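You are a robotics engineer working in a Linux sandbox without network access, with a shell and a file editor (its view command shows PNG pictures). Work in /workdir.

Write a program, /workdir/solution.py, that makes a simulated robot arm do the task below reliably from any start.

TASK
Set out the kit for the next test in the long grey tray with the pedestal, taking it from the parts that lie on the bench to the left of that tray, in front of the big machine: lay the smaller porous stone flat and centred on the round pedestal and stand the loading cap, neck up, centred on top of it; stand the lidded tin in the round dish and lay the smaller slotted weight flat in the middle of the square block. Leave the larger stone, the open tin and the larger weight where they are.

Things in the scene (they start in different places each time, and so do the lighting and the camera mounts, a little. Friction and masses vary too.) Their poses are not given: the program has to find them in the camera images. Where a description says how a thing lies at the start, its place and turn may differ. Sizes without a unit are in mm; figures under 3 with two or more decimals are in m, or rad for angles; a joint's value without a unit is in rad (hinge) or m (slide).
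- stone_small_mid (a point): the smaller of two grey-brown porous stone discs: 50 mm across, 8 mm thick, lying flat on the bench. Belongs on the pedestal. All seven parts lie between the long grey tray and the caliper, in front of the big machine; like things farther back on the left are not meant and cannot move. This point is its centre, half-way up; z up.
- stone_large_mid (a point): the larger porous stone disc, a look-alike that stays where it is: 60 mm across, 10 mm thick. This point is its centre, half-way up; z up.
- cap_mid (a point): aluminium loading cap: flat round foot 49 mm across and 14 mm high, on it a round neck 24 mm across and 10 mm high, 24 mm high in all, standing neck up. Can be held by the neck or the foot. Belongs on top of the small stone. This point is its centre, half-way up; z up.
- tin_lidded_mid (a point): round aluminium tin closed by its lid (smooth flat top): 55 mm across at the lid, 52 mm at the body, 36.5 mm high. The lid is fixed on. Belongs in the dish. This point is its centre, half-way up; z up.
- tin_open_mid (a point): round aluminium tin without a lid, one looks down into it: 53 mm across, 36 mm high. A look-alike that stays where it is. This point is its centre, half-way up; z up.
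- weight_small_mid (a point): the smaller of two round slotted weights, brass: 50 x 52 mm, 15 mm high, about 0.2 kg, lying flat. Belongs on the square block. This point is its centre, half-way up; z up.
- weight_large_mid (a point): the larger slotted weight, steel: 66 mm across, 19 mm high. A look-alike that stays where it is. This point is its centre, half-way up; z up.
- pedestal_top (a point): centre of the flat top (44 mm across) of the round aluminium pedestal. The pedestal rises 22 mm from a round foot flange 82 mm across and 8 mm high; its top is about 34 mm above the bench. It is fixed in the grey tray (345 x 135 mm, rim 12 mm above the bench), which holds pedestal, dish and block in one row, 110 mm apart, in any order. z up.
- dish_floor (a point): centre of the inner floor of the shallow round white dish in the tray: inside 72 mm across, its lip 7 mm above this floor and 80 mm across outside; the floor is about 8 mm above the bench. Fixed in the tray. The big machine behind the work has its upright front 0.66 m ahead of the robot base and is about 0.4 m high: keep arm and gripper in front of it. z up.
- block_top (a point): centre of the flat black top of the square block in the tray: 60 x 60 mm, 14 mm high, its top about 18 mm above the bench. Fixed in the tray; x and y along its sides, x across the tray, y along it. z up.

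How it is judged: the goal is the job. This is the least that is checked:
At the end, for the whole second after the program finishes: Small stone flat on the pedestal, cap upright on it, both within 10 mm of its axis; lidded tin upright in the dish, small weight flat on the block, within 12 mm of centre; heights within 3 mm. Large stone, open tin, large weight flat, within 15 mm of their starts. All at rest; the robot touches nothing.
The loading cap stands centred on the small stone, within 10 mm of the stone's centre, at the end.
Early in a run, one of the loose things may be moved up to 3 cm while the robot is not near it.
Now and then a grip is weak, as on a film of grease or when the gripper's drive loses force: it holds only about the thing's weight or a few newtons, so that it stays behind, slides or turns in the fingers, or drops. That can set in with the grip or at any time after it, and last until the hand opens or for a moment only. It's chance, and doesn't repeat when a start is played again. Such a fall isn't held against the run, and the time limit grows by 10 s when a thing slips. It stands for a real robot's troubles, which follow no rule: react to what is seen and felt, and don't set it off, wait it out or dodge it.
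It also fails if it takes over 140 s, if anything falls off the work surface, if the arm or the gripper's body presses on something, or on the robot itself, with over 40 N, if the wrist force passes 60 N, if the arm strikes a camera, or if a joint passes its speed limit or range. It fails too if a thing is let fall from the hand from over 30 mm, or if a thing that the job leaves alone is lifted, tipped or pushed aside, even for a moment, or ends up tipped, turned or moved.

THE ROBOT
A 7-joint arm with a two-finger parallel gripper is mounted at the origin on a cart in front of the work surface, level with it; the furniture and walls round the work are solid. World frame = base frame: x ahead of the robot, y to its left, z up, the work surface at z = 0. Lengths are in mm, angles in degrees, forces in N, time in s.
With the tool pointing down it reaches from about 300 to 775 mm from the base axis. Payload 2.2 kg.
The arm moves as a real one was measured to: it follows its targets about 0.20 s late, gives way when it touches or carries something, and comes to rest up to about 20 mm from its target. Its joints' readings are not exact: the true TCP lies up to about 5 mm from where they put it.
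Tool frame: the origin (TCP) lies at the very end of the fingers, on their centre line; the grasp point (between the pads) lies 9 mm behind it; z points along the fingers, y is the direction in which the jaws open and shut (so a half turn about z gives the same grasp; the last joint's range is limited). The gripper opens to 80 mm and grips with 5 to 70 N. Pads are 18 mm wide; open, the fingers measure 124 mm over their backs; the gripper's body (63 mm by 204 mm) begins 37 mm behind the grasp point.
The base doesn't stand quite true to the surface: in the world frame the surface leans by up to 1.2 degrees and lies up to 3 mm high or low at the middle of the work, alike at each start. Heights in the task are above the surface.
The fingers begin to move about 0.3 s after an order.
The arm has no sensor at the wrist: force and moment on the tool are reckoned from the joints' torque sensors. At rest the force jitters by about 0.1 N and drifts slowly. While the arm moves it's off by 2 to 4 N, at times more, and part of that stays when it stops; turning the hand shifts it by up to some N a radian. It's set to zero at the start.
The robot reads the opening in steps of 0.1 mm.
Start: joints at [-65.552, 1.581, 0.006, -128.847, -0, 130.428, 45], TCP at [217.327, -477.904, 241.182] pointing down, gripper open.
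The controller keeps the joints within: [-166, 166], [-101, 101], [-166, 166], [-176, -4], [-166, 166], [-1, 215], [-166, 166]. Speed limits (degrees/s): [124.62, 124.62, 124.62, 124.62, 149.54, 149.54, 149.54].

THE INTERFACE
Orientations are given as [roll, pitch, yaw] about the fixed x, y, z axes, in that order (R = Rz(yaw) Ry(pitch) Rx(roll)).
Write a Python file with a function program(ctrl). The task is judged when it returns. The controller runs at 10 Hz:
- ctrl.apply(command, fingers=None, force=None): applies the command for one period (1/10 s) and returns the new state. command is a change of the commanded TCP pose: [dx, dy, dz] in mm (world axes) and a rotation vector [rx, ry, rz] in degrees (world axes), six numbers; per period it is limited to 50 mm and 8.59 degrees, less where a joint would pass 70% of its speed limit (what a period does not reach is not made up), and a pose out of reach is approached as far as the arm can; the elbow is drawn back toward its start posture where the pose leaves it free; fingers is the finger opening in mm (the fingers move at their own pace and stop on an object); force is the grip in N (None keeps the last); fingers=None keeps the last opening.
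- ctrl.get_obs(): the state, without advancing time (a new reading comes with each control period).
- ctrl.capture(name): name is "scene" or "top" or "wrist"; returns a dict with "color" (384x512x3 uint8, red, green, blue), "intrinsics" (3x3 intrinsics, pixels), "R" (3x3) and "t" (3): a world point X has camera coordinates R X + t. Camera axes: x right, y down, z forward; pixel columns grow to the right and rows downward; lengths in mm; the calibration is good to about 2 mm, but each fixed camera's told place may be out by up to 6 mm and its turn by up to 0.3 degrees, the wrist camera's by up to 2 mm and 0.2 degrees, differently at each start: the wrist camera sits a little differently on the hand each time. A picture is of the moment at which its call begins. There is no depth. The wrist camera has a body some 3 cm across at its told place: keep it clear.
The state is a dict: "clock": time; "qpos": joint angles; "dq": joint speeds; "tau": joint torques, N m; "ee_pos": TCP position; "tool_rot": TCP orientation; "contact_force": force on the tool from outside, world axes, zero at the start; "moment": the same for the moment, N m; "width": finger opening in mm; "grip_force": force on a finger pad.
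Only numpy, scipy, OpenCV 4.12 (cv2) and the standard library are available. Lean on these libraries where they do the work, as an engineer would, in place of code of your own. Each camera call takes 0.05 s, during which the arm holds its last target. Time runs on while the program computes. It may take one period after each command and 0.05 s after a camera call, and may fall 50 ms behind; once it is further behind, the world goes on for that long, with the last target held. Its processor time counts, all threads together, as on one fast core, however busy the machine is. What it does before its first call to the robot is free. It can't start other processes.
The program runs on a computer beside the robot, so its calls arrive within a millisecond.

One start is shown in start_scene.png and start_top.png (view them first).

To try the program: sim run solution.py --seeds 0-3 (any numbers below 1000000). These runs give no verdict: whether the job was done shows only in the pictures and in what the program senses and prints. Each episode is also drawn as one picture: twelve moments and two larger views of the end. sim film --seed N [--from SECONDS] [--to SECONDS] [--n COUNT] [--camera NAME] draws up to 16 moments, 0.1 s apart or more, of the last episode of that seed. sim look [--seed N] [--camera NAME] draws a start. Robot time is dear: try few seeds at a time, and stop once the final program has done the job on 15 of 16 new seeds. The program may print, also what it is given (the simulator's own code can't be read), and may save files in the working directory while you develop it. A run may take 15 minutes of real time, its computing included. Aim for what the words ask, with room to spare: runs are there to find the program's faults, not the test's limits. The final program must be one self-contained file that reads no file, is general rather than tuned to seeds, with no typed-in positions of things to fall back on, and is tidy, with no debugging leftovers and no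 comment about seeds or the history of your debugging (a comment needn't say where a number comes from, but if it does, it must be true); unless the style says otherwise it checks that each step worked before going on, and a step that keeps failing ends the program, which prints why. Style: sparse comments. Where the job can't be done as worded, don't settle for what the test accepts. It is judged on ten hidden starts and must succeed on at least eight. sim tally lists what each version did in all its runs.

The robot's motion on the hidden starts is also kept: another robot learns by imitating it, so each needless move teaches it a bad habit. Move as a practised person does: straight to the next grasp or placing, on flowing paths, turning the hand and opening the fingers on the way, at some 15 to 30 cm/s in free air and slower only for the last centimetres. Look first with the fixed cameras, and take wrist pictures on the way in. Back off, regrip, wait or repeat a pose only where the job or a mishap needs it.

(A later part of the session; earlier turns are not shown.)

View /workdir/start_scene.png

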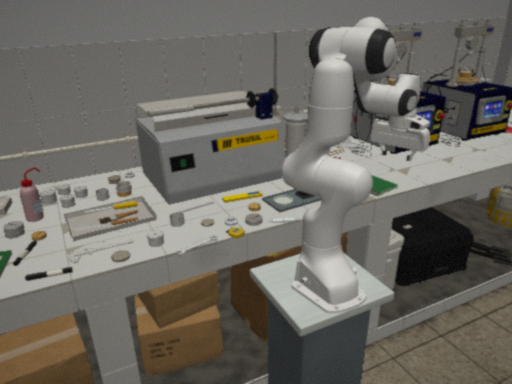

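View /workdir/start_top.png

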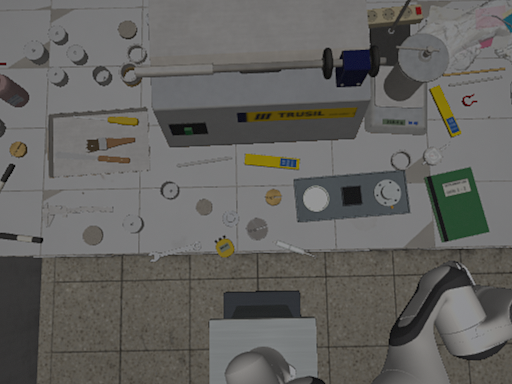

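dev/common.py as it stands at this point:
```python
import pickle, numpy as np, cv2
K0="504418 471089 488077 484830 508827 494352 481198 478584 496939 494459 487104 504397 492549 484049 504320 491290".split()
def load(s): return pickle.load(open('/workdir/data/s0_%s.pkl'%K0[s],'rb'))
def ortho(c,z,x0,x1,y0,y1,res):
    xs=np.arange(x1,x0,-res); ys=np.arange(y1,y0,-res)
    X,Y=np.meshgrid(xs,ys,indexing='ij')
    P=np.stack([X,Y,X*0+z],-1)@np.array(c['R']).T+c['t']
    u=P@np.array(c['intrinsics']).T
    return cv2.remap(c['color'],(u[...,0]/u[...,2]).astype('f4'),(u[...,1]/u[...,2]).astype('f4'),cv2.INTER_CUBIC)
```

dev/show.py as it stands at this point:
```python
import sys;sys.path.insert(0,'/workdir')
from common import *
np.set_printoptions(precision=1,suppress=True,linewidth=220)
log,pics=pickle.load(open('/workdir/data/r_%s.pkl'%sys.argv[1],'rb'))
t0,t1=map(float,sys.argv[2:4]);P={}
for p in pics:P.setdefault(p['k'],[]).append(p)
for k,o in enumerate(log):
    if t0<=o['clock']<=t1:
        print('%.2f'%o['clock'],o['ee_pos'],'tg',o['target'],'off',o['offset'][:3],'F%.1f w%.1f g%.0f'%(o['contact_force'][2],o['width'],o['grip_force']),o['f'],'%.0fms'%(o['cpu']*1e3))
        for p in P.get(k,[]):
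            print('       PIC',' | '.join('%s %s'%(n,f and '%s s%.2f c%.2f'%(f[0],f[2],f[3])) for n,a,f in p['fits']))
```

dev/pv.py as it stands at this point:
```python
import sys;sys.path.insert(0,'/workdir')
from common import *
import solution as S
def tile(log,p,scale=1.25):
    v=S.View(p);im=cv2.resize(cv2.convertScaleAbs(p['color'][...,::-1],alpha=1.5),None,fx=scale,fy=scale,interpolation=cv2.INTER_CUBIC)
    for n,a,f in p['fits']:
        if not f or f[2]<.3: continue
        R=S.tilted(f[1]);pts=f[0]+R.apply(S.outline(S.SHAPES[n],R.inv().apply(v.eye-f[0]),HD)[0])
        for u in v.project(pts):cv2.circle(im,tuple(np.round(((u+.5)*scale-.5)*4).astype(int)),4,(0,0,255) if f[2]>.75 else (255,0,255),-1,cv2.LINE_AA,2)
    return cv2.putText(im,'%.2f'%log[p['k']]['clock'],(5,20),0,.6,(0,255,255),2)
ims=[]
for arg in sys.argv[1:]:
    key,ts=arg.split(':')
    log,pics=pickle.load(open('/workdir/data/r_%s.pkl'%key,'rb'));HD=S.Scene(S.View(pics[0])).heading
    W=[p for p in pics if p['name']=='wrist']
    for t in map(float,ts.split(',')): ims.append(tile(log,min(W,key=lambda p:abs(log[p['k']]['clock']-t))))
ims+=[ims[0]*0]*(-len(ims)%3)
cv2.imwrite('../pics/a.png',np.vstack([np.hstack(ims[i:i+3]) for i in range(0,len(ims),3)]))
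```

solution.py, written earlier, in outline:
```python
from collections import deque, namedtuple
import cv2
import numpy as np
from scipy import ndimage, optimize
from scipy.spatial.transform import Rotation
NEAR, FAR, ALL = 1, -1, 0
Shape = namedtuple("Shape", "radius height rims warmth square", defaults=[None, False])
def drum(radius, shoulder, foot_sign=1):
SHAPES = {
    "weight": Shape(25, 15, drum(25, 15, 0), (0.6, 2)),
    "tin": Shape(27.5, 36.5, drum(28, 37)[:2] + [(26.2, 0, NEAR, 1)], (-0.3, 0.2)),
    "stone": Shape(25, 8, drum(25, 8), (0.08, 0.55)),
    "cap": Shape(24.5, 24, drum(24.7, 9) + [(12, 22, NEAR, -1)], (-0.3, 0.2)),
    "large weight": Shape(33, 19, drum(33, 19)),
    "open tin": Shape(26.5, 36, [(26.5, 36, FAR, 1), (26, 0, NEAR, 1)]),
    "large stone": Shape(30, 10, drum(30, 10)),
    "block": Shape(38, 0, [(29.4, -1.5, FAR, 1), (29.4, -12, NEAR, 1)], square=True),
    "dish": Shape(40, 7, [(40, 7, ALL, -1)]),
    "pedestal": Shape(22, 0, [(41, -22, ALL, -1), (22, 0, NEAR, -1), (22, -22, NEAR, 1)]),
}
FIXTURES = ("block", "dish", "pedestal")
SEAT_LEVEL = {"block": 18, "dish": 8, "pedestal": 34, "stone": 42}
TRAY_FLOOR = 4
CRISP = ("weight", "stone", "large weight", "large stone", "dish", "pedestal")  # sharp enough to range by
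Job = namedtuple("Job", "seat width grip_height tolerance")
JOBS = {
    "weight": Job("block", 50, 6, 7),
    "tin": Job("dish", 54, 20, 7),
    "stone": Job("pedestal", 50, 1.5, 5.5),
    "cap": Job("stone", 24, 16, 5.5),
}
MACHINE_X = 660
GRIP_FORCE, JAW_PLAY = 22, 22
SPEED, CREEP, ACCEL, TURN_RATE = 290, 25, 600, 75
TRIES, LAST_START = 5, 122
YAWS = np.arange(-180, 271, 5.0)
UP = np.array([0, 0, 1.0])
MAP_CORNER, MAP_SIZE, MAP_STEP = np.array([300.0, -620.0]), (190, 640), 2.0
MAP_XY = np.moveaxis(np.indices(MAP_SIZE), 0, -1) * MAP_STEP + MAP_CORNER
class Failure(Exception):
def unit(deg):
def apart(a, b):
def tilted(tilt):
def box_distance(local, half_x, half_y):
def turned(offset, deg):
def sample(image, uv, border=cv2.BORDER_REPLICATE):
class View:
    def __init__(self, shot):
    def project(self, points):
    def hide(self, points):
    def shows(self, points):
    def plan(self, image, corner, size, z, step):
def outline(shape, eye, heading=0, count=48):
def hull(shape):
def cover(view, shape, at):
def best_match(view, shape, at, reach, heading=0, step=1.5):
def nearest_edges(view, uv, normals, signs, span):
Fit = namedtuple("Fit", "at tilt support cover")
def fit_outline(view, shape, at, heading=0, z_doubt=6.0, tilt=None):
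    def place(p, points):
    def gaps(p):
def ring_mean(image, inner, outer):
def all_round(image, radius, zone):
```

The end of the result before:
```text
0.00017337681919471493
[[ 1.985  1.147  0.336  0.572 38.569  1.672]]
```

```bash
cd /workdir; cat > dev/sum.py <<'E'
import sys;sys.path.insert(0,'/workdir')
from common import *
import solution as S
np.set_printoptions(precision=1,suppress=True,linewidth=220)
for key in sys.argv[1:]:
    log,pics=pickle.load(open('/workdir/data/r_%s.pkl'%key,'rb'))
    print(key,'bias %.1f'%log[-1]['bias'],'plane',log[-1]['plane']*[1,1e3,1e3],'maxcpu %.0f'%(1e3*max(o['cpu'] for o in log[1:])),'machine gap %.0f'%min(S.machine_gap(o['ee_pos'][0],o['tool_rot'][2]) for o in log))
    for k in range(1,len(log)):
        a,b=log[k-1],log[k]
        if a['held']!=b['held']:
            F=max(o['contact_force'][2] for o in log[max(k-12,0):k])
            if b['held']:print('   %.1f grasp %s w%.1f yaw %.0f'%(a['clock'],b['held'],a['width'],a['target'][3]),b['grasp'],'err',a['ee_pos']-a['target'][:3],'F%.0f'%F,end='')
            else:
                F=max(o['contact_force'][2] for o in log[k-3:k+4]);print('   | %.1f off'%a['clock'],a['grasp'],'err',a['ee_pos']-a['target'][:3],'F%.0f'%F,'yaw %.0f'%a['target'][3])
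    T=np.array([o['target'][:3] for o in log]);hold=np.linalg.norm(np.diff(T,axis=0),axis=1)<.3
    print('   pauses',[(round(log[s[0].start]['clock'],1),s[0].stop-s[0].start) for s in S.ndimage.find_objects(S.ndimage.label(hold)[0])])
E
sim run dev/wrap.py --seeds 1-3 | tee out.txt; cd dev; python3 sum.py $(grep key ../out.txt | awk '{print $2}')
```

```text
seed 1: ran (45.76 s, 0.36 s of it while the program computed)
  peaks (forces smoothed over 0.04 s; joint_speed as a share of its limit): {'wrist_N': 11.7, 'joint_speed': 0.4}
  printed:
    9.1 s, weight: it does not sit right, 1.5 mm from the centre of its seat
    13.7 s, weight: in place, 2.4 mm from the centre of its seat
    20.6 s, tin: it slipped from the fingers, 618.6 mm from the centre of its seat
    28.4 s, tin: in place, 2.4 mm from the centre of its seat
    36.1 s, stone: in place, 1.8 mm from the centre of its seat
    43.2 s, cap: in place, 1.4 mm from the centre of its seat
    The kit is set out.
    key 471089
seed 2: ran (39.42 s, 0.12 s of it while the program computed)
  peaks (forces smoothed over 0.04 s; joint_speed as a share of its limit): {'wrist_N': 17.89, 'joint_speed': 0.36}
  printed:
    9.1 s, weight: in place, 1.2 mm from the centre of its seat
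    17.6 s, tin: in place, 2.7 mm from the centre of its seat
    27.7 s, stone: in place, 1.6 mm from the centre of its seat
    36.8 s, cap: in place, 1.6 mm from the centre of its seat
    The kit is set out.
    key 488077
seed 3: ran (46.23 s, 0.12 s of it while the program computed)
  peaks (forces smoothed over 0.04 s; joint_speed as a share of its limit): {'wrist_N': 11.24, 'joint_speed': 0.51}
  printed:
    7.1 s, weight: it slipped from the fingers, 294.7 mm from the centre of its seat
    12.3 s, weight: it slipped from the fingers, 290.4 mm from the centre of its seat
    19.4 s, weight: in place, 1.0 mm from the centre of its seat
    25.5 s, tin: in place, 1.6 mm from the centre of its seat
    36.1 s, stone: in place, 1.6 mm from the centre of its seat
    43.6 s, cap: in place, 1.7 mm from the centre of its seat
    The kit is set out.
    key 484830
seed 1 drawn, picture: /workdir/pics/film_45_1.png
seed 2 drawn, picture: /workdir/pics/film_45_2.png
seed 3 drawn, picture: /workdir/pics/film_45_3.png
3 run
471089 bias 2.9 plane [-3.5  9.6 16. ] maxcpu 181 machine gap 19
   4.6 grasp weight w48.6 yaw -35 [-0.1 -1.   6.2] err [0.2 0.  0.7] F4   | 7.4 off [ 0.3 -1.5  5.2] err [-0.5 -0.5  7.3] F6 yaw -35
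   11.5 grasp weight w48.6 yaw -35 [-1.1 -0.   6.3] err [-0.4  0.1  0.4] F2   | 13.3 off [-0.  -0.9  6.3] err [-2.3  0.8  6.4] F7 yaw -35
   17.9 grasp tin w51.2 yaw -35 [-0.2 -1.2 18.2] err [ 1.  -0.5  0.8] F1   | 18.8 off [-0.2 -1.2 18.2] err [ 2.3 51.9 -3.8] F1 yaw -30
   24.0 grasp tin w52.1 yaw 35 [-0.7 -0.  20.7] err [1.  0.  0.7] F3   | 28.0 off [-1.7 -1.6 13.9] err [ 1.6 -0.6 12. ] F9 yaw 40
   32.8 grasp stone w49.0 yaw 40 [-0.2 -1.1  3.2] err [ 1.1 -1.4  0.4] F11   | 35.7 off [-0.6 -1.7  3.3] err [-0.1 -1.7  6.8] F4 yaw 40
   39.7 grasp cap w22.3 yaw 40 [-0.7 -1.1 18.4] err [1.2 0.  0.8] F2   | 42.8 off [-0.5 -1.7 17.3] err [ 0.6 -0.6  8. ] F3 yaw 40
   pauses [(3.8, 8), (7.5, 3), (9.0, 1), (10.6, 9), (13.4, 3), (17.1, 8), (20.4, 2), (23.2, 8), (28.1, 3), (32.2, 6), (35.8, 3), (38.8, 9), (42.9, 3), (44.3, 1)]
488077 bias 3.9 plane [-3.3  0.5 17.1] maxcpu 26 machine gap 2
   5.9 grasp weight w48.4 yaw 155 [ 0.4 -0.   6. ] err [ 0.6 -0.1  0.6] F7   | 8.7 off [0.4 0.  5.3] err [-0.6 -0.   7.4] F3 yaw 140
   13.0 grasp tin w52.2 yaw 140 [-0.6  0.  18.6] err [-0.1 -0.3  0.6] F1   | 17.1 off [-1.1  0.1 18.1] err [ 0.5 -0.5  9.4] F5 yaw 140
   23.1 grasp stone w48.9 yaw 175 [ 1.1 -0.1  4. ] err [1.1 1.2 0.6] F13   | 27.3 off [ 1.3 -0.2  3.5] err [-0.2 -0.1  6. ] F7 yaw 150
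   32.2 grasp cap w22.1 yaw 175 [ 0.4  0.2 20.7] err [0.7 0.1 1. ] F1   | 36.4 off [ 0.5  0.2 20.1] err [ 0.6 -0.5  9.1] F6 yaw 150
   pauses [(5.0, 9), (8.8, 3), (12.2, 8), (17.2, 4), (22.5, 6), (27.4, 3), (31.4, 8), (36.5, 3), (37.8, 2)]
484830 bias 2.6 plane [-2.8 -0.9 17.5] maxcpu 30 machine gap 24
   4.8 grasp weight w48.3 yaw -15 [-0.1 -0.1  5.7] err [ 0.2  0.1 -0. ] F5   | 5.6 off [-0.1 -0.1  5.7] err [ 1.2 20.4 -6.9] F-0 yaw 6
   9.9 grasp weight w48.2 yaw 55 [ 0.4 -0.3  6.7] err [ 0.4 -0.9  0.8] F1   | 10.7 off [ 0.4 -0.3  6.7] err [ 1.4 30.8 -8. ] F-0 yaw 74
   15.7 grasp weight w48.3 yaw 155 [ 0.9 -0.1  5.9] err [ 0.6 -0.2  0.4] F1   | 19.0 off [ 1.2 -0.3  5.5] err [ 0.4 -0.9  8.5] F6 yaw 145
   22.4 grasp tin w52.1 yaw 145 [ 0.1 -0.2 17.3] err [-0.6  0.7  0.6] F1   | 25.1 off [-0.6 -0.1 18.2] err [-0.2 -1.6  7. ] F2 yaw 145
   30.8 grasp stone w48.9 yaw 145 [-0.4 -0.2  3.3] err [0.7 1.8 0.8] F10   | 35.7 off [-0.5 -0.4  3.4] err [ 1.6 -0.1 10. ] F6 yaw 145
   39.8 grasp cap w22.2 yaw 155 [ 0.7 -0.1 18.8] err [ 1.  -0.8  0.7] F2   | 43.2 off [ 0.6 -0.1 18.2] err [-0.3 -1.4  9. ] F4 yaw 145
   pauses [(4.0, 8), (6.9, 2), (9.1, 8), (12.2, 1), (14.9, 8), (18.4, 1), (19.1, 3), (21.6, 8), (25.2, 3), (30.2, 6), (35.8, 3), (39.0, 8), (43.3, 3), (44.6, 2)]
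```

```bash
cd /workdir/dev; python3 show.py 471089 6.0 9.2 | cut -c1-330; echo; python3 show.py 471089 17.4 20.7| cut -c1-330; echo; python3 show.py 484830 4.4 5.8; echo;  python3 show.py 484830 9.6 10.8; echo; python3 show.py 471089 24 28.3; sim tally | tail -2
```

```bash
cd /workdir/dev; python3 pv.py 471089:7.7,9.1,13.7,20.6,24,27,39.7,43.2 484830:4.8,7.1,9.9,12.3; python3 show.py 488077 27.7 33.5 | cut -c1-200
```

View /workdir/pics/a.png

```text
6.04 [519.6 -83.5  57.5] tg [ 517.  -129.7   57.8  -35. ] off [-0.9 -3.8  6.7] F-1.6 w48.6 g22 None 1ms
       PIC weight [520.7 -82.3  52. ] s0.87 c0.72 | block [ 512.9 -191.3   12.2] s0.99 c0.90
6.19 [ 515.  -116.8   58.5] tg [ 515.6 -148.4   55.7  -35. ] off [-0.1 -4.6  7.3] F-2.5 w48.6 g22 None 19ms
6.29 [ 513.1 -134.1   59.8] tg [ 514.1 -164.4   52.7  -35. ] off [ 1.2 -4.   7.3] F-2.2 w48.6 g22 None 0ms
6.39 [ 512.5 -148.8   60.7] tg [ 512.9 -177.    48.4  -35. ] off [ 2.5 -3.6  6.3] F-0.1 w48.6 g22 None 0ms
       PIC weight [ 513.3 -147.3   54.7] s0.91 c0.72 | block [ 512.7 -191.7   12.8] s0.97 c1.00
6.54 [ 511.5 -167.2   56.2] tg [ 512.1 -185.8   42.8  -35. ] off [ 3.5 -3.6  4.3] F-1.5 w48.6 g22 None 17ms
6.64 [ 510.5 -176.1   50.3] tg [ 511.6 -190.5   36.5  -35. ] off [ 4.3 -3.7  2.3] F-0.6 w48.6 g22 None 0ms
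6.74 [ 509.9 -183.6   43.3] tg [ 511.4 -192.4   30.5  -35. ] off [ 5.  -3.9  1. ] F-1.2 w48.6 g22 None 0ms
       PIC weight [ 511.2 -182.8   38.5] s0.79 c0.72 | block [ 512.  -191.7   11.9] s0.97 c0.62
6.89 [ 510.5 -191.4   33.3] tg [ 511.2 -192.8   25.5  -35. ] off [ 5.8 -4.   0.4] F-1.8 w48.6 g22 None 16ms
6.99 [ 511.2 -193.    28.2] tg [ 511.1 -192.7   21.8  -35. ] off [ 6.2 -3.5  0.8] F-0.5 w48.6 g22 None 0ms
7.09 [ 511.4 -192.9   24.2] tg [ 511.1 -192.7   18.9  -35. ] off [ 6.2 -3.2  1.3] F-1.4 w48.6 g22 None 0ms
7.19 [ 510.9 -192.7   21.5] tg [ 511.  -192.7   16.3  -35. ] off [ 6.2 -3.2  1.9] F-1.3 w48.6 g22 None 0ms
7.29 [ 510.4 -192.9   19.5] tg [ 511.  -192.7   13.8  -35. ] off [ 6.2 -3.3  2.1] F-0.8 w48.6 g22 None 1ms
7.39 [ 510.5 -193.2   18.6] tg [ 511.  -192.7   11.3  -35. ] off [ 6.5 -3.4  2. ] F6.0 w48.6 g22 None 1ms
7.49 [ 510.5 -193.2   18.6] tg [ 511.  -192.7   18.6  -35. ] off [ 6.6 -3.3  4.9] F5.8 w48.6 g22 72 0ms
7.59 [ 510.7 -193.2   18.8] tg [ 511.  -192.7   18.6  -35. ] off [ 6.6 -3.3  4.9] F0.4 w48.6 g22 72 1ms
7.69 [ 511.4 -193.7   19.3] tg [ 511.  -192.7   18.6  -35. ] off [ 6.6 -3.3  4.9] F-1.1 w48.6 g22 72 0ms
7.79 [ 512.3 -194.4   19.9] tg [ 511.  -192.7   18.6  -35. ] off [ 6.6 -3.3  4.9] F1.1 w54.8 g0 72 0ms
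       PIC weight [ 513.1 -192.9   13.3] s0.71 c0.85 | weight [ 515.  -194.    15.2] s0.71 c0.80 | weight [ 514.6 -193.7   14.8] s0.69 c0.80 | weight [ 528.2 -203.2   38.3] s0.58 c0.48
7.94 [ 513.6 -195.2   20.8] tg [ 511.  -192.7   21.2  -35. ] off [ 6.2 -2.7  4.5] F0.7 w68.9 g0 None 39ms
8.04 [ 513.6 -195.2   20.8] tg [ 511.  -192.7   26.1  -35. ] off [ 5.3 -1.9  3.9] F0.9 w71.6 g0 None 0ms
8.14 [ 513.8 -195.2   21.1] tg [ 511.  -192.7   35.4  -35. ] off [ 4.5 -1.1  3.9] F0.6 w71.9 g0 None 0ms
8.24 [ 514.9 -195.4   24.2] tg [ 511.  -192.7   49.   -35. ] off [ 3.6 -0.3  4.9] F-1.2 w72.0 g0 None 0ms
8.34 [ 515.7 -195.7   33. ] tg [ 511.1 -192.6   65.2  -35. ] off [2.3 0.7 7. ] F-1.8 w72.0 g0 None 0ms
8.44 [ 516.3 -195.9   48.5] tg [ 511.2 -192.6   81.3  -35. ] off [0.7 1.6 9.4] F-2.2 w72.0 g0 None 0ms
8.54 [ 515.9 -195.7   68.2] tg [ 511.3 -192.4   95.3  -35. ] off [-1.   2.7 10.8] F-0.7 w72.0 g0 None 0ms
8.64 [ 514.4 -194.9   87.4] tg [ 511.4 -192.3  105.9  -35. ] off [-2.6  3.7 10.2] F-0.3 w72.0 g0 None 0ms
8.74 [ 512.  -193.4  101.7] tg [ 511.5 -192.2  113.1  -35. ] off [-3.6  4.5  7.8] F0.2 w72.0 g0 None 1ms
8.84 [ 510.  -192.   109.8] tg [ 511.5 -192.2  117.3  -35. ] off [-3.8  4.8  4.7] F1.0 w72.0 g0 None 0ms
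8.94 [ 509.3 -191.5  113.3] tg [ 511.6 -192.2  119.2  -35. ] off [-3.4  4.7  2.3] F-0.4 w72.0 g0 None 0ms
9.04 [ 509.6 -191.5  114.5] tg [ 511.6 -192.2  119.8  -35. ] off [-2.7  4.5  1.2] F-1.1 w72.0 g0 None 0ms
9.14 [ 509.8 -191.5  115. ] tg [ 511.6 -192.1  120.   -35. ] off [-2.1  4.2  1.4] F-0.6 w72.0 g0 None 0ms
       PIC weight [ 512.  -193.6   11.5] s0.71 c1.00 | weight None | weight None | weight [ 510.8 -192.7   10.8] s0.86 c1.00 | weight [ 511.7 -193.3   11.5] s0.81 c1.00 | weight None | weight [ 511.4 -193.4   11.3] s0.73 c1.00 | weight None | weight None | weight None | weight None | block [ 511.9 -192.8   11.9] s0.98 c0.68

17.48 [549.3 323.1  23.9] tg [548.5 322.6  22.2 -35. ] off [5.2 6.7 1. ] F0.3 w76.0 g0 0 0ms
17.58 [549.2 322.9  23.6] tg [548.5 322.6  22.2 -35. ] off [4.9 6.5 0.3] F0.3 w69.8 g0 0 1ms
17.68 [549.4 322.4  23.3] tg [548.5 322.6  22.2 -35. ] off [ 4.7  6.4 -0.3] F-0.2 w60.3 g0 0 0ms
17.78 [549.5 321.9  23.1] tg [548.5 322.6  22.2 -35. ] off [ 4.4  6.5 -0.7] F0.7 w51.3 g22 0 0ms
17.88 [549.5 322.1  23.1] tg [548.5 322.6  22.2 -35. ] off [ 4.   6.7 -1. ] F1.4 w51.2 g22 0 1ms
       PIC tin [551.1 323.1   6.6] s0.79 c0.52
18.03 [549.5 322.5  23.1] tg [548.5 322.5  24.7 -35. ] off [ 3.7  6.9 -1.3] F0.5 w51.5 g2 None 15ms
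18.13 [549.3 322.9  23.1] tg [548.5 321.7  29.1 -35. ] off [ 3.3  6.9 -1.5] F0.5 w51.5 g2 None 0ms
18.23 [549.3 322.9  23.1] tg [548.4 319.3  36.4 -35. ] off [ 3.1  6.7 -1.1] F0.5 w51.5 g2 None 0ms
18.33 [550.2 322.8  24.7] tg [548.3 313.2  45.6 -34.8] off [2.8 6.3 0.2] F-0.3 w51.3 g2 None 1ms
18.43 [553.  321.8  30.7] tg [548.  301.8  54.6 -34.5] off [2.2 5.3 2.7] F-1.7 w50.9 g2 None 0ms
18.53 [554.8 317.3  41.1] tg [547.6 284.1  62.  -33.8] off [0.6 3.2 5.4] F-0.5 w50.2 g2 None 0ms
18.63 [553.9 305.9  52.7] tg [547.  261.   67.3 -32.8] off [-1.6 -0.1  7.1] F0.4 w31.3 g0 None 0ms
18.73 [551.2 285.6  62.2] tg [546.4 234.4  70.3 -31.6] off [-3.6 -3.8  7.4] F-0.7 w11.2 g0 None 0ms
18.83 [548.1 257.9  67.9] tg [545.8 206.   71.7 -30.3] off [-4.8 -6.5  6.6] F1.3 w1.4 g0 None 0ms
18.93 [546.2 228.1  70.4] tg [545.3 186.2  72.7 -29.4] off [-5.2 -7.3  5.7] F0.4 w0.4 g0 76 0ms
19.03 [544.9 202.   71.1] tg [545.  174.   74.9 -28.8] off [-5.1 -5.8  5.1] F-0.8 w0.4 g0 None 1ms
19.13 [543.5 184.2  71.7] tg [544.8 168.2  77.5 -28.4] off [-4.8 -2.8  5.2] F0.2 w0.4 g0 None 0ms
19.23 [542.4 175.4  74.1] tg [544.6 169.4  80.9 -28.1] off [-4.2  0.3  5.8] F-0.2 w6.6 g0 None 0ms
19.33 [543.1 173.7  78.1] tg [544.5 178.1  84.8 -27.9] off [-3.3  2.3  6.4] F-1.0 w16.2 g0 None 0ms
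19.43 [544.7 174.7  82.4] tg [544.4 193.3  89.4 -27.8] off [-2.7  3.1  6.6] F-1.0 w26.1 g0 None 1ms
19.53 [544.5 178.   85.8] tg [544.3 213.3  94.6 -27.7] off [-2.7  3.9  6.5] F-1.6 w36.1 g0 None 0ms
19.63 [543.  188.5  89.6] tg [544.2 235.1 100.  -27.7] off [-2.7  6.3  6.5] F-0.8 w46.1 g0 None 0ms
19.73 [541.9 208.5  96.3] tg [544.1 255.9 105.  -27.6] off [-2.3  9.7  6.7] F-0.7 w56.1 g0 None 0ms
19.83 [541.1 233.8 105.8] tg [544.  274.2 109.4 -27.6] off [-1.5 12.2  6.3] F-0.3 w66.2 g0 None 0ms
19.93 [540.4 257.4 113.8] tg [544.  289.3 113.1 -27.6] off [-0.5 12.5  4.4] F0.7 w74.3 g0 None 0ms
20.03 [540.4 274.9 117.2] tg [543.9 301.  115.8 -27.6] off [ 0.7 11.3  1.4] F0.8 w75.8 g0 None 0ms
20.13 [541.3 287.  116.5] tg [543.9 309.3 117.8 -27.6] off [ 2.  10.1 -1.4] F-0.1 w76.0 g0 None 1ms
20.23 [543.  296.7 114.9] tg [543.9 314.5 119.1 -27.6] off [ 2.8  9.7 -2.7] F-1.1 w76.0 g0 None 0ms
20.33 [544.4 305.8 114.8] tg [543.9 317.1 119.7 -27.6] off [ 3.1 10.  -2.7] F-1.8 w76.0 g0 None 0ms
20.43 [544.8 313.7 116.3] tg [543.9 318.  119.9 -27.6] off [ 3.  10.2 -1.9] F-1.4 w76.0 g0 None 1ms
20.53 [544.2 318.7 118.1] tg [543.9 318.3 120.  -27.6] off [ 2.7  9.7 -1.2] F0.9 w76.0 g0 None 0ms
20.63 [544.  320.2 118.6] tg [543.9 318.3 120.  -27.6] off [ 2.6  8.7 -0.7] F0.8 w76.0 g0 None 1ms
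       PIC tin [549.  316.9   5.6] s0.88 c1.00 | tin [550.  317.1   5.6] s0.97 c1.00 | tin [550.  317.1   5.7] s0.97 c1.00 | tin [586.8 245.2  48.2] s0.17 c0.98 | tin [557.8 310.5  54.5] s0.36 c1.00 | tin [444.5 371.4  12.8] s0.55 c1.00 | tin None | tin [447.8 371.3  14.1] s0.66 c1.00 | tin [635.8 336.6  35.1] s0.19 c1.00 | tin 

4.47 [442.1 151.6   5.3] tg [442.4 152.3   5.2 -15. ] off [ 4.5  4.4 -1.7] F0.1 w65.8 g0 0 0ms
4.58 [442.3 152.    5.3] tg [442.4 152.3   5.2 -15. ] off [ 4.6  4.7 -1.9] F-0.2 w56.3 g0 0 1ms
4.67 [442.4 152.2   5.2] tg [442.4 152.3   5.2 -15. ] off [ 4.7  4.8 -2. ] F1.5 w48.3 g22 0 1ms
4.78 [442.6 152.4   5.2] tg [442.4 152.3   5.2 -15. ] off [ 4.7  4.8 -2. ] F4.7 w48.3 g22 0 0ms
       PIC weight [442.6 152.6  -0.3] s0.96 c0.72
4.92 [442.9 152.5   5.1] tg [442.4 152.2   7.7 -15. ] off [ 4.6  4.8 -2. ] F1.4 w48.4 g13 None 13ms
5.03 [442.9 152.5   5. ] tg [442.5 151.6  12.1 -14.9] off [ 4.4  4.7 -1.9] F1.1 w48.4 g13 None 1ms
5.12 [443.1 152.5   5.2] tg [442.7 149.9  19.5 -14.5] off [ 4.3  4.6 -1.2] F-1.0 w48.4 g13 None 1ms
5.22 [444.6 152.4   7.1] tg [443.2 146.3  28.3 -13.3] off [4.1 4.3 0.5] F-4.0 w48.3 g13 None 1ms
5.33 [447.1 151.4  12.8] tg [443.9 140.3  36.4 -10.6] off [3.4 3.7 3.1] F-3.0 w48.0 g13 None 0ms
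5.42 [449.1 148.2  22.9] tg [444.9 132.3  43.   -6.2] off [2.1 2.5 6. ] F-2.5 w33.5 g0 None 0ms
5.53 [449.5 141.5  35. ] tg [446.1 122.4  48.   -0.4] off [0.2 1.  7.8] F-2.4 w13.5 g0 None 1ms
5.62 [448.8 131.7  45. ] tg [447.5 111.3  51.9   6.4] off [-1.5 -0.2  8. ] F-1.6 w1.8 g0 None 0ms
5.72 [447.6 120.1  50.7] tg [448.5 103.5  54.5  11.1] off [-2.7 -0.9  6.8] F-0.3 w0.4 g0 72 0ms

9.68 [445.2 145.2   5.7] tg [444.9 146.4   4.9  55. ] off [ 5.   3.  -1.9] F-1.1 w56.3 g0 0 0ms
9.78 [445.3 145.5   5.7] tg [444.9 146.4   4.9  55. ] off [ 4.9  3.4 -2.2] F0.3 w48.2 g22 0 1ms
9.88 [445.4 145.6   5.7] tg [444.9 146.4   4.9  55. ] off [ 4.8  3.7 -2.6] F0.7 w48.2 g22 0 0ms
       PIC weight [445.2 146.1  -0.9] s0.96 c0.72
10.03 [445.6 145.7   5.6] tg [445.  146.3   7.4  55. ] off [ 4.7  4.  -2.9] F-0.2 w48.6 g5 None 14ms
10.12 [445.6 145.8   5.6] tg [445.  145.7  11.9  55.1] off [ 4.5  4.2 -3. ] F-0.5 w48.6 g5 None 0ms
10.22 [445.6 145.8   5.6] tg [445.3 143.7  19.5  55.4] off [ 4.2  4.3 -2.5] F-1.0 w48.6 g5 None 0ms
10.32 [446.5 145.8   6.8] tg [445.9 138.8  29.2  56.5] off [ 4.1  4.3 -1.1] F-2.7 w48.6 g5 None 0ms
10.43 [448.8 145.5  12.3] tg [446.9 130.2  38.8  59. ] off [3.6 3.7 1.6] F-3.6 w48.5 g5 None 0ms
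10.53 [451.  141.3  22.7] tg [448.4 117.8  46.7  63.1] off [2.6 2.2 4.9] F-2.7 w35.5 g0 None 0ms
10.62 [453.  131.   36.3] tg [450.3 102.4  52.4  68.4] off [ 1.  -0.   7.3] F-1.9 w15.5 g0 None 0ms
10.72 [453.7 115.7  48.3] tg [452.3  85.   56.3  74.4] off [-0.8 -1.8  7.8] F-0.9 w2.2 g0 None 0ms

24.11 [550.7 317.4  22.7] tg [549.5 317.1  24.4  35. ] off [ 3.2  6.  -1.2] F3.8 w52.1 g22 None 14ms
24.21 [550.7 317.4  22.7] tg [549.5 316.5  29.   35. ] off [ 2.8  5.9 -1.3] F2.1 w52.1 g22 None 1ms
24.31 [550.8 317.4  22.9] tg [549.4 314.3  36.8  35. ] off [ 2.4  5.8 -0.9] F-0.8 w52.1 g22 None 1ms
24.41 [551.5 317.5  24.4] tg [549.3 308.8  46.8  35. ] off [1.9 5.5 0.5] F-2.4 w52.1 g22 None 0ms
24.51 [553.8 316.6  30.5] tg [549.1 298.2  57.   35.1] off [1.3 4.5 3.1] F-2.4 w52.1 g22 None 0ms
24.61 [555.2 311.7  41.5] tg [548.7 281.5  65.6  35.2] off [-0.2  2.6  6.1] F-1.4 w52.1 g22 None 0ms
24.71 [554.4 301.   54.9] tg [548.1 259.2  71.9  35.4] off [-2.2 -0.2  8.2] F0.1 w52.1 g22 None 0ms
24.81 [552.2 283.   66.6] tg [547.5 233.   75.8  35.7] off [-4.  -3.4  8.6] F0.3 w52.1 g22 None 0ms
24.91 [548.9 257.3  73.5] tg [546.8 204.8  77.6  35.9] off [-5.2 -6.2  7.6] F-0.4 w52.1 g22 None 1ms
25.01 [546.2 227.7  76.2] tg [546.1 176.   78.3  36.2] off [-5.6 -7.4  6.3] F-0.2 w52.1 g22 None 1ms
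25.11 [544.9 198.5  76.4] tg [545.4 147.   78.4  36.5] off [-5.2 -6.9  5.4] F0.2 w52.1 g22 None 0ms
25.21 [544.1 171.5  76. ] tg [544.7 118.   78.5  36.7] off [-4.6 -5.6  5.4] F0.0 w52.1 g22 None 0ms
25.31 [543.2 145.2  76. ] tg [544.   89.   78.5  37. ] off [-3.9 -4.6  5.9] F-0.2 w52.1 g22 None 0ms
25.41 [542.5 117.7  76.9] tg [543.3  60.   78.5  37.3] off [-3.2 -4.4  6.7] F-0.0 w52.1 g22 None 0ms
25.51 [542.4  88.3  78.2] tg [542.6  31.1  78.5  37.5] off [-2.5 -4.8  7.3] F-0.9 w52.1 g22 None 0ms
25.61 [542.2  58.   79.3] tg [541.9   2.1  78.5  37.8] off [-2.  -5.   7.5] F-0.3 w52.1 g22 None 0ms
25.71 [541.7  28.3  79.7] tg [541.2 -26.9  78.5  38. ] off [-1.7 -4.9  7.3] F-0.3 w52.1 g22 None 0ms
25.81 [541.   -0.1  79.4] tg [540.5 -55.9  78.5  38.3] off [-1.4 -4.6  7. ] F-0.9 w52.1 g22 None 0ms
25.91 [540.1 -27.9  79.3] tg [539.8 -84.9  78.5  38.6] off [-1.2 -4.5  6.7] F-1.3 w52.1 g22 None 0ms
26.01 [537.9 -56.2  79.4] tg [ 539.1 -113.8   78.5   38.8] off [-0.8 -4.8  6.4] F-0.7 w52.1 g22 None 1ms
26.11 [535.7 -85.2  80.5] tg [ 538.4 -142.5   78.4   39.1] off [ 0.  -5.4  6.1] F-1.7 w52.1 g22 None 0ms
26.21 [ 535.1 -114.5   83. ] tg [ 537.7 -170.4   78.3   39.4] off [ 1.3 -5.9  5.5] F-0.5 w52.1 g22 None 0ms
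       PIC tin [ 531.7 -114.8   68.1] s0.76 c0.52 | dish [ 532.9 -306.7    0. ] s1.00 c0.40
26.36 [ 535.8 -155.1   84.8] tg [ 537.7 -197.7   76.    39.6] off [ 2.6 -6.2  3.9] F-0.3 w52.1 g22 None 15ms
26.46 [ 536.1 -175.6   82.8] tg [ 537.5 -222.6   73.7   39.8] off [ 3.4 -5.4  1.7] F0.3 w52.1 g22 None 0ms
26.56 [ 536.6 -196.4   78.9] tg [ 537.2 -244.6   70.8   39.9] off [ 4.  -5.7 -0.3] F-0.3 w52.1 g22 None 0ms
       PIC tin [ 534.4 -195.9   66.5] s0.71 c0.43 | dish [ 531.4 -305.     0.1] s1.00 c0.31 | pedestal [485.1 -86.1  28.8] s0.92 c0.89
26.71 [ 537.3 -231.    72.6] tg [ 536.4 -263.8   66.7   40. ] off [ 4.4 -7.  -1.5] F-0.4 w52.1 g22 None 19ms
26.81 [ 537.2 -250.3   68.8] tg [ 535.8 -279.5   61.    40. ] off [ 4.3 -6.7 -1.6] F0.1 w52.1 g22 None 0ms
26.91 [ 536.9 -266.6   64.9] tg [ 535.4 -291.    53.7   40. ] off [ 4.2 -5.8 -1.6] F-0.7 w52.1 g22 None 0ms
       PIC tin [ 534.8 -266.1   52.4] s0.93 c0.43 | dish [ 530.1 -303.5    0.1] s1.00 c0.31
27.06 [ 535.5 -284.8   56.9] tg [ 534.6 -298.4   44.    40. ] off [ 4.  -4.9 -1.6] F0.5 w52.1 g22 None 14ms
27.16 [ 534.4 -292.2   50.4] tg [ 534.1 -302.1   35.    40. ] off [ 4.  -3.9 -1.6] F0.3 w52.1 g22 None 0ms
27.26 [ 533.1 -297.5   42.5] tg [ 533.9 -303.4   27.9   40. ] off [ 4.3 -3.4 -1.6] F-0.2 w52.1 g22 None 0ms
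       PIC tin [ 530.5 -297.3   29. ] s0.93 c0.44 | dish [ 529.6 -302.8    0.3] s1.00 c0.53
27.41 [ 532.1 -303.1   30.8] tg [ 533.3 -303.2   27.5   40. ] off [ 4.8 -3.1 -1.5] F-0.8 w52.1 g22 None 15ms
27.51 [ 532.1 -304.7   25.9] tg [ 532.9 -303.4   22.3   40. ] off [ 5.5 -2.6 -0.3] F-1.0 w52.1 g22 None 0ms
27.61 [ 532.8 -304.5   24.1] tg [ 532.7 -303.4   18.6   40. ] off [ 6. -2.  1.] F0.2 w52.1 g22 None 1ms
27.71 [ 533.6 -303.9   23.3] tg [ 532.7 -303.3   15.7   40. ] off [ 6.2 -1.7  1.5] F0.9 w52.1 g22 None 1ms
27.81 [ 533.7 -303.6   21.3] tg [ 532.7 -303.3   13.2   40. ] off [ 6.  -1.7  1.1] F1.3 w52.1 g22 None 0ms
27.91 [ 534.  -303.9   20.2] tg [ 532.6 -303.3   10.7   40. ] off [ 5.7 -1.7  0.3] F4.8 w52.1 g22 None 1ms
28.01 [ 534.2 -304.    20.2] tg [ 532.6 -303.3    8.2   40. ] off [ 5.3 -1.6 -1.1] F7.2 w52.1 g22 None 0ms
28.11 [ 534.4 -304.1   20. ] tg [ 532.6 -303.3   20.2   40. ] off [ 4.8 -1.4  4.1] F8.6 w52.1 g22 76 2ms
28.21 [ 534.5 -304.5   20.5] tg [ 532.6 -303.3   20.2   40. ] off [ 4.8 -1.4  4.1] F0.7 w52.1 g22 76 0ms
version 4, dev/wrap.py: 4 runs, on seeds 0-3; peak wrist force 20 N, highest fall 0 mm, largest shift of a thing to be left alone 0 mm
The program as it stands hasn't run.
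```

```text
27.82 [ 513.1 -324.4   30.4] tg [ 511.8 -324.8   32.8  150. ] off [ 5.3 -2.5  2.4] F0.6 w69.2 g0 None 22ms
27.92 [ 513.  -324.9   30.5] tg [ 511.9 -324.2   37.4  150. ] off [ 4.9 -2.6  2.5] F0.4 w71.6 g0 None 0ms
28.02 [ 513.5 -325.7   31.4] tg [ 512.2 -322.2   45.7  150. ] off [ 4.5 -2.6  3.1] F-0.6 w71.9 g0 None 0ms
28.12 [ 515.2 -326.3   35.2] tg [ 512.9 -317.2   56.6  150.1] off [ 4.  -2.1  4.4] F-1.4 w72.0 g0 None 0ms
28.22 [ 517.7 -325.1   43.4] tg [ 514.3 -307.5   68.   150.4] off [ 3.  -0.9  6.4] F-1.0 w72.0 g0 None 0ms
28.32 [ 519.5 -320.5   55.8] tg [ 516.6 -292.    78.1  151. ] off [1.3 1.1 8.2] F-1.4 w72.0 g0 None 0ms
28.42 [ 520.  -310.7   69.5] tg [ 519.7 -270.8   85.6  151.9] off [-0.6  3.9  8.9] F-0.6 w72.0 g0 None 0ms
28.52 [ 520.5 -293.8   80.9] tg [ 523.4 -245.4   90.4  153. ] off [-2.2  7.1  8.3] F0.4 w72.0 g0 46 0ms
28.62 [ 521.6 -269.2   87.8] tg [ 527.5 -217.8   92.9  154.3] off [-3.1 10.   6.7] F1.0 w72.0 g0 46 0ms
28.72 [ 523.2 -240.1   90.8] tg [ 531.7 -189.3   93.8  155.6] off [-3.4 11.4  5. ] F-0.9 w72.0 g0 46 0ms
28.82 [ 526.1 -211.2   91.9] tg [ 535.9 -160.7   94.   156.9] off [-3.2 10.9  4.1] F0.7 w65.8 g0 46 0ms
28.92 [ 529.9 -185.    92.5] tg [ 540.1 -132.    94.1  158.1] off [-2.6  9.6  3.8] F-1.3 w56.3 g0 46 0ms
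29.02 [ 534.2 -159.6   92.8] tg [ 544.3 -103.3   94.1  159.4] off [-1.9  8.7  4. ] F-1.3 w47.9 g0 46 0ms
29.12 [ 538.6 -132.6   93.1] tg [548.5 -74.6  94.1 160.7] off [-1.3  8.7  4.4] F0.1 w46.2 g0 46 0ms
29.22 [ 543.4 -103.1   93.5] tg [552.7 -45.9  94.1 162. ] off [-0.8  9.4  4.8] F-0.5 w46.0 g0 46 0ms
29.32 [548.2 -72.6  94. ] tg [556.9 -17.2  94.1 163.3] off [-0.4  9.8  5.1] F-0.5 w46.0 g0 46 1ms
29.42 [551.5 -43.   94.2] tg [561.1  11.5  94.1 164.6] off [-0.2  9.7  5.2] F0.8 w46.0 g0 46 0ms
29.52 [553.5 -15.   94.7] tg [565.3  40.2  94.1 165.9] off [0.3 9.3 5.2] F-1.1 w46.0 g0 46 0ms
29.62 [557.   12.1  97.1] tg [569.5  68.9  94.1 167.2] off [1.5 9.2 5. ] F-0.7 w46.0 g0 46 0ms
29.72 [562.2  39.9  99.8] tg [573.7  97.6  94.1 168.5] off [2.9 9.6 4.1] F-0.0 w46.0 g0 46 1ms
29.82 [567.3  68.8 100.5] tg [578.  126.2  94.1 169.8] off [ 4.1 10.3  2.2] F-0.2 w46.0 g0 46 0ms
29.92 [571.9  98.1  98.9] tg [582.2 154.9  93.9 171.1] off [ 4.9 11.   0.1] F-0.5 w46.0 g0 46 0ms
       PIC large stone [566.2 162.3  -0.6] s0.95 c1.00
30.07 [578.4 139.5  95. ] tg [586.3 183.3  93.4 172.4] off [ 5.6 11.5 -1.5] F-0.7 w46.0 g0 46 11ms
30.17 [582.6 160.7  93.1] tg [590.4 211.1  91.9 173.5] off [ 6.  10.7 -1.9] F-0.6 w46.0 g0 46 0ms
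30.27 [587.7 183.2  92.8] tg [594.2 236.9  88.6 174.3] off [ 6.2 11.1 -1.8] F0.2 w46.0 g0 46 0ms
       PIC cap [601.1 303.6   1.9] s0.77 c1.00
30.42 [593.7 221.6  92. ] tg [596.7 259.4  82.8 174.8] off [ 5.9 12.5 -1.9] F0.7 w46.0 g0 46 10ms
30.52 [595.4 243.6  88.7] tg [598.9 277.4  74.4 175. ] off [ 5.2 12.1 -2.8] F-0.0 w46.0 g0 46 0ms
30.62 [596.7 262.8  82.1] tg [600.5 290.3  63.7 175. ] off [ 4.9 11.1 -3.9] F1.0 w46.0 g0 46 0ms
       PIC cap [602.  302.4   2. ] s0.80 c1.00
30.77 [598.3 284.4  66.8] tg [601.5 297.7  52.  175. ] off [ 4.9  9.8 -4.8] F0.1 w46.0 g0 46 10ms
30.87 [599.6 292.1  56.3] tg [602.  301.3  41.  175. ] off [ 5.2  8.2 -4. ] F0.7 w46.0 g0 46 0ms
30.97 [600.8 296.7  46.8] tg [602.1 302.6  32.3 175. ] off [ 5.4  7.2 -2.7] F1.0 w46.0 g0 46 0ms
31.07 [601.4 300.1  38.7] tg [602.2 302.9  26.5 175. ] off [ 5.6  6.8 -1.3] F0.4 w46.0 g0 46 0ms
31.17 [601.6 302.7  31.8] tg [602.2 303.   23.5 175. ] off [ 5.7  6.7 -0.2] F-0.3 w46.0 g0 46 0ms
31.27 [601.5 304.1  26.7] tg [602.2 303.   22.3 175. ] off [5.9 6.5 0.8] F-0.3 w46.0 g0 46 0ms
31.37 [601.7 303.9  23.8] tg [602.2 303.   21.9 175. ] off [6.1 6.1 1.6] F-0.4 w46.0 g0 46 0ms
31.47 [602.1 302.9  23.2] tg [602.2 303.   21.9 175. ] off [6.3 6.  2.2] F0.2 w46.0 g0 46 1ms
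31.57 [603.  302.4  23.6] tg [602.2 303.   21.9 175. ] off [6.3 6.1 2.2] F-0.8 w46.0 g0 0 1ms
31.67 [603.2 302.3  23.7] tg [602.2 303.   21.9 175. ] off [6.  6.4 1.8] F-0.4 w46.0 g0 0 0ms
31.77 [603.  302.5  23.6] tg [602.2 303.   21.9 175. ] off [5.7 6.8 1.1] F-0.6 w46.0 g0 0 1ms
31.87 [602.8 303.   23.4] tg [602.2 303.   21.9 175. ] off [5.4 6.9 0.4] F-0.6 w39.8 g0 0 0ms
31.97 [602.7 303.2  23.2] tg [602.2 303.   21.9 175. ] off [ 5.2  7.  -0.2] F-0.5 w30.2 g0 0 1ms
32.07 [602.8 303.   22.9] tg [602.2 303.   21.9 175. ] off [ 5.   6.9 -0.7] F0.2 w22.2 g22 0 0ms
32.17 [602.9 303.   22.9] tg [602.2 303.   21.9 175. ] off [ 4.8  6.9 -1.1] F0.6 w22.1 g22 0 0ms
       PIC cap [602.6 303.1   2.3] s0.87 c0.64
32.32 [603.  303.   22.9] tg [602.1 302.9  24.4 175. ] off [ 4.6  6.9 -1.4] F1.0 w22.1 g22 None 13ms
32.42 [603.1 303.1  22.8] tg [602.1 302.5  29.2 175. ] off [ 4.3  6.9 -1.6] F1.5 w22.1 g22 None 0ms
32.52 [603.1 303.1  23. ] tg [601.9 300.9  37.9 175. ] off [ 4.   6.8 -1.2] F-1.1 w22.1 g21 None 0ms
32.62 [603.6 303.3  24.1] tg [601.3 296.7  49.8 174.9] off [3.6 6.5 0.2] F-3.3 w22.1 g21 None 0ms
32.72 [606.2 303.2  30.1] tg [600.1 288.4  62.8 174.7] off [3.1 5.8 3.2] F-3.2 w22.1 g21 None 0ms
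32.82 [608.3 300.4  42.8] tg [598.1 274.8  74.7 174.2] off [1.5 4.2 7. ] F-4.5 w22.1 g21 None 0ms
32.92 [607.6 292.4  59.9] tg [595.4 255.5  84.  173.4] off [-1.   1.5 10. ] F-2.5 w22.1 g21 None 0ms
33.02 [604.  277.9  76.2] tg [591.9 231.5  90.4 172.3] off [-3.8 -1.8 10.9] F-0.8 w22.1 g21 None 0ms
33.12 [598.  255.6  87. ] tg [588.  204.5  93.9 171.1] off [-6.1 -5.1  9.7] F-1.6 w22.1 g21 None 1ms
33.22 [591.2 227.5  91.6] tg [584.  176.2  95.3 169.8] off [-7.2 -7.1  7.8] F-1.2 w22.1 g21 None 1ms
33.32 [585.9 198.4  92.3] tg [579.9 147.6  95.8 168.5] off [-7.2 -7.4  6.4] F-1.7 w22.1 g21 None 0ms
33.42 [581.6 170.8  91.6] tg [575.8 118.9  95.9 167.2] off [-6.6 -6.4  6.2] F-2.6 w22.1 g21 None 1ms
```

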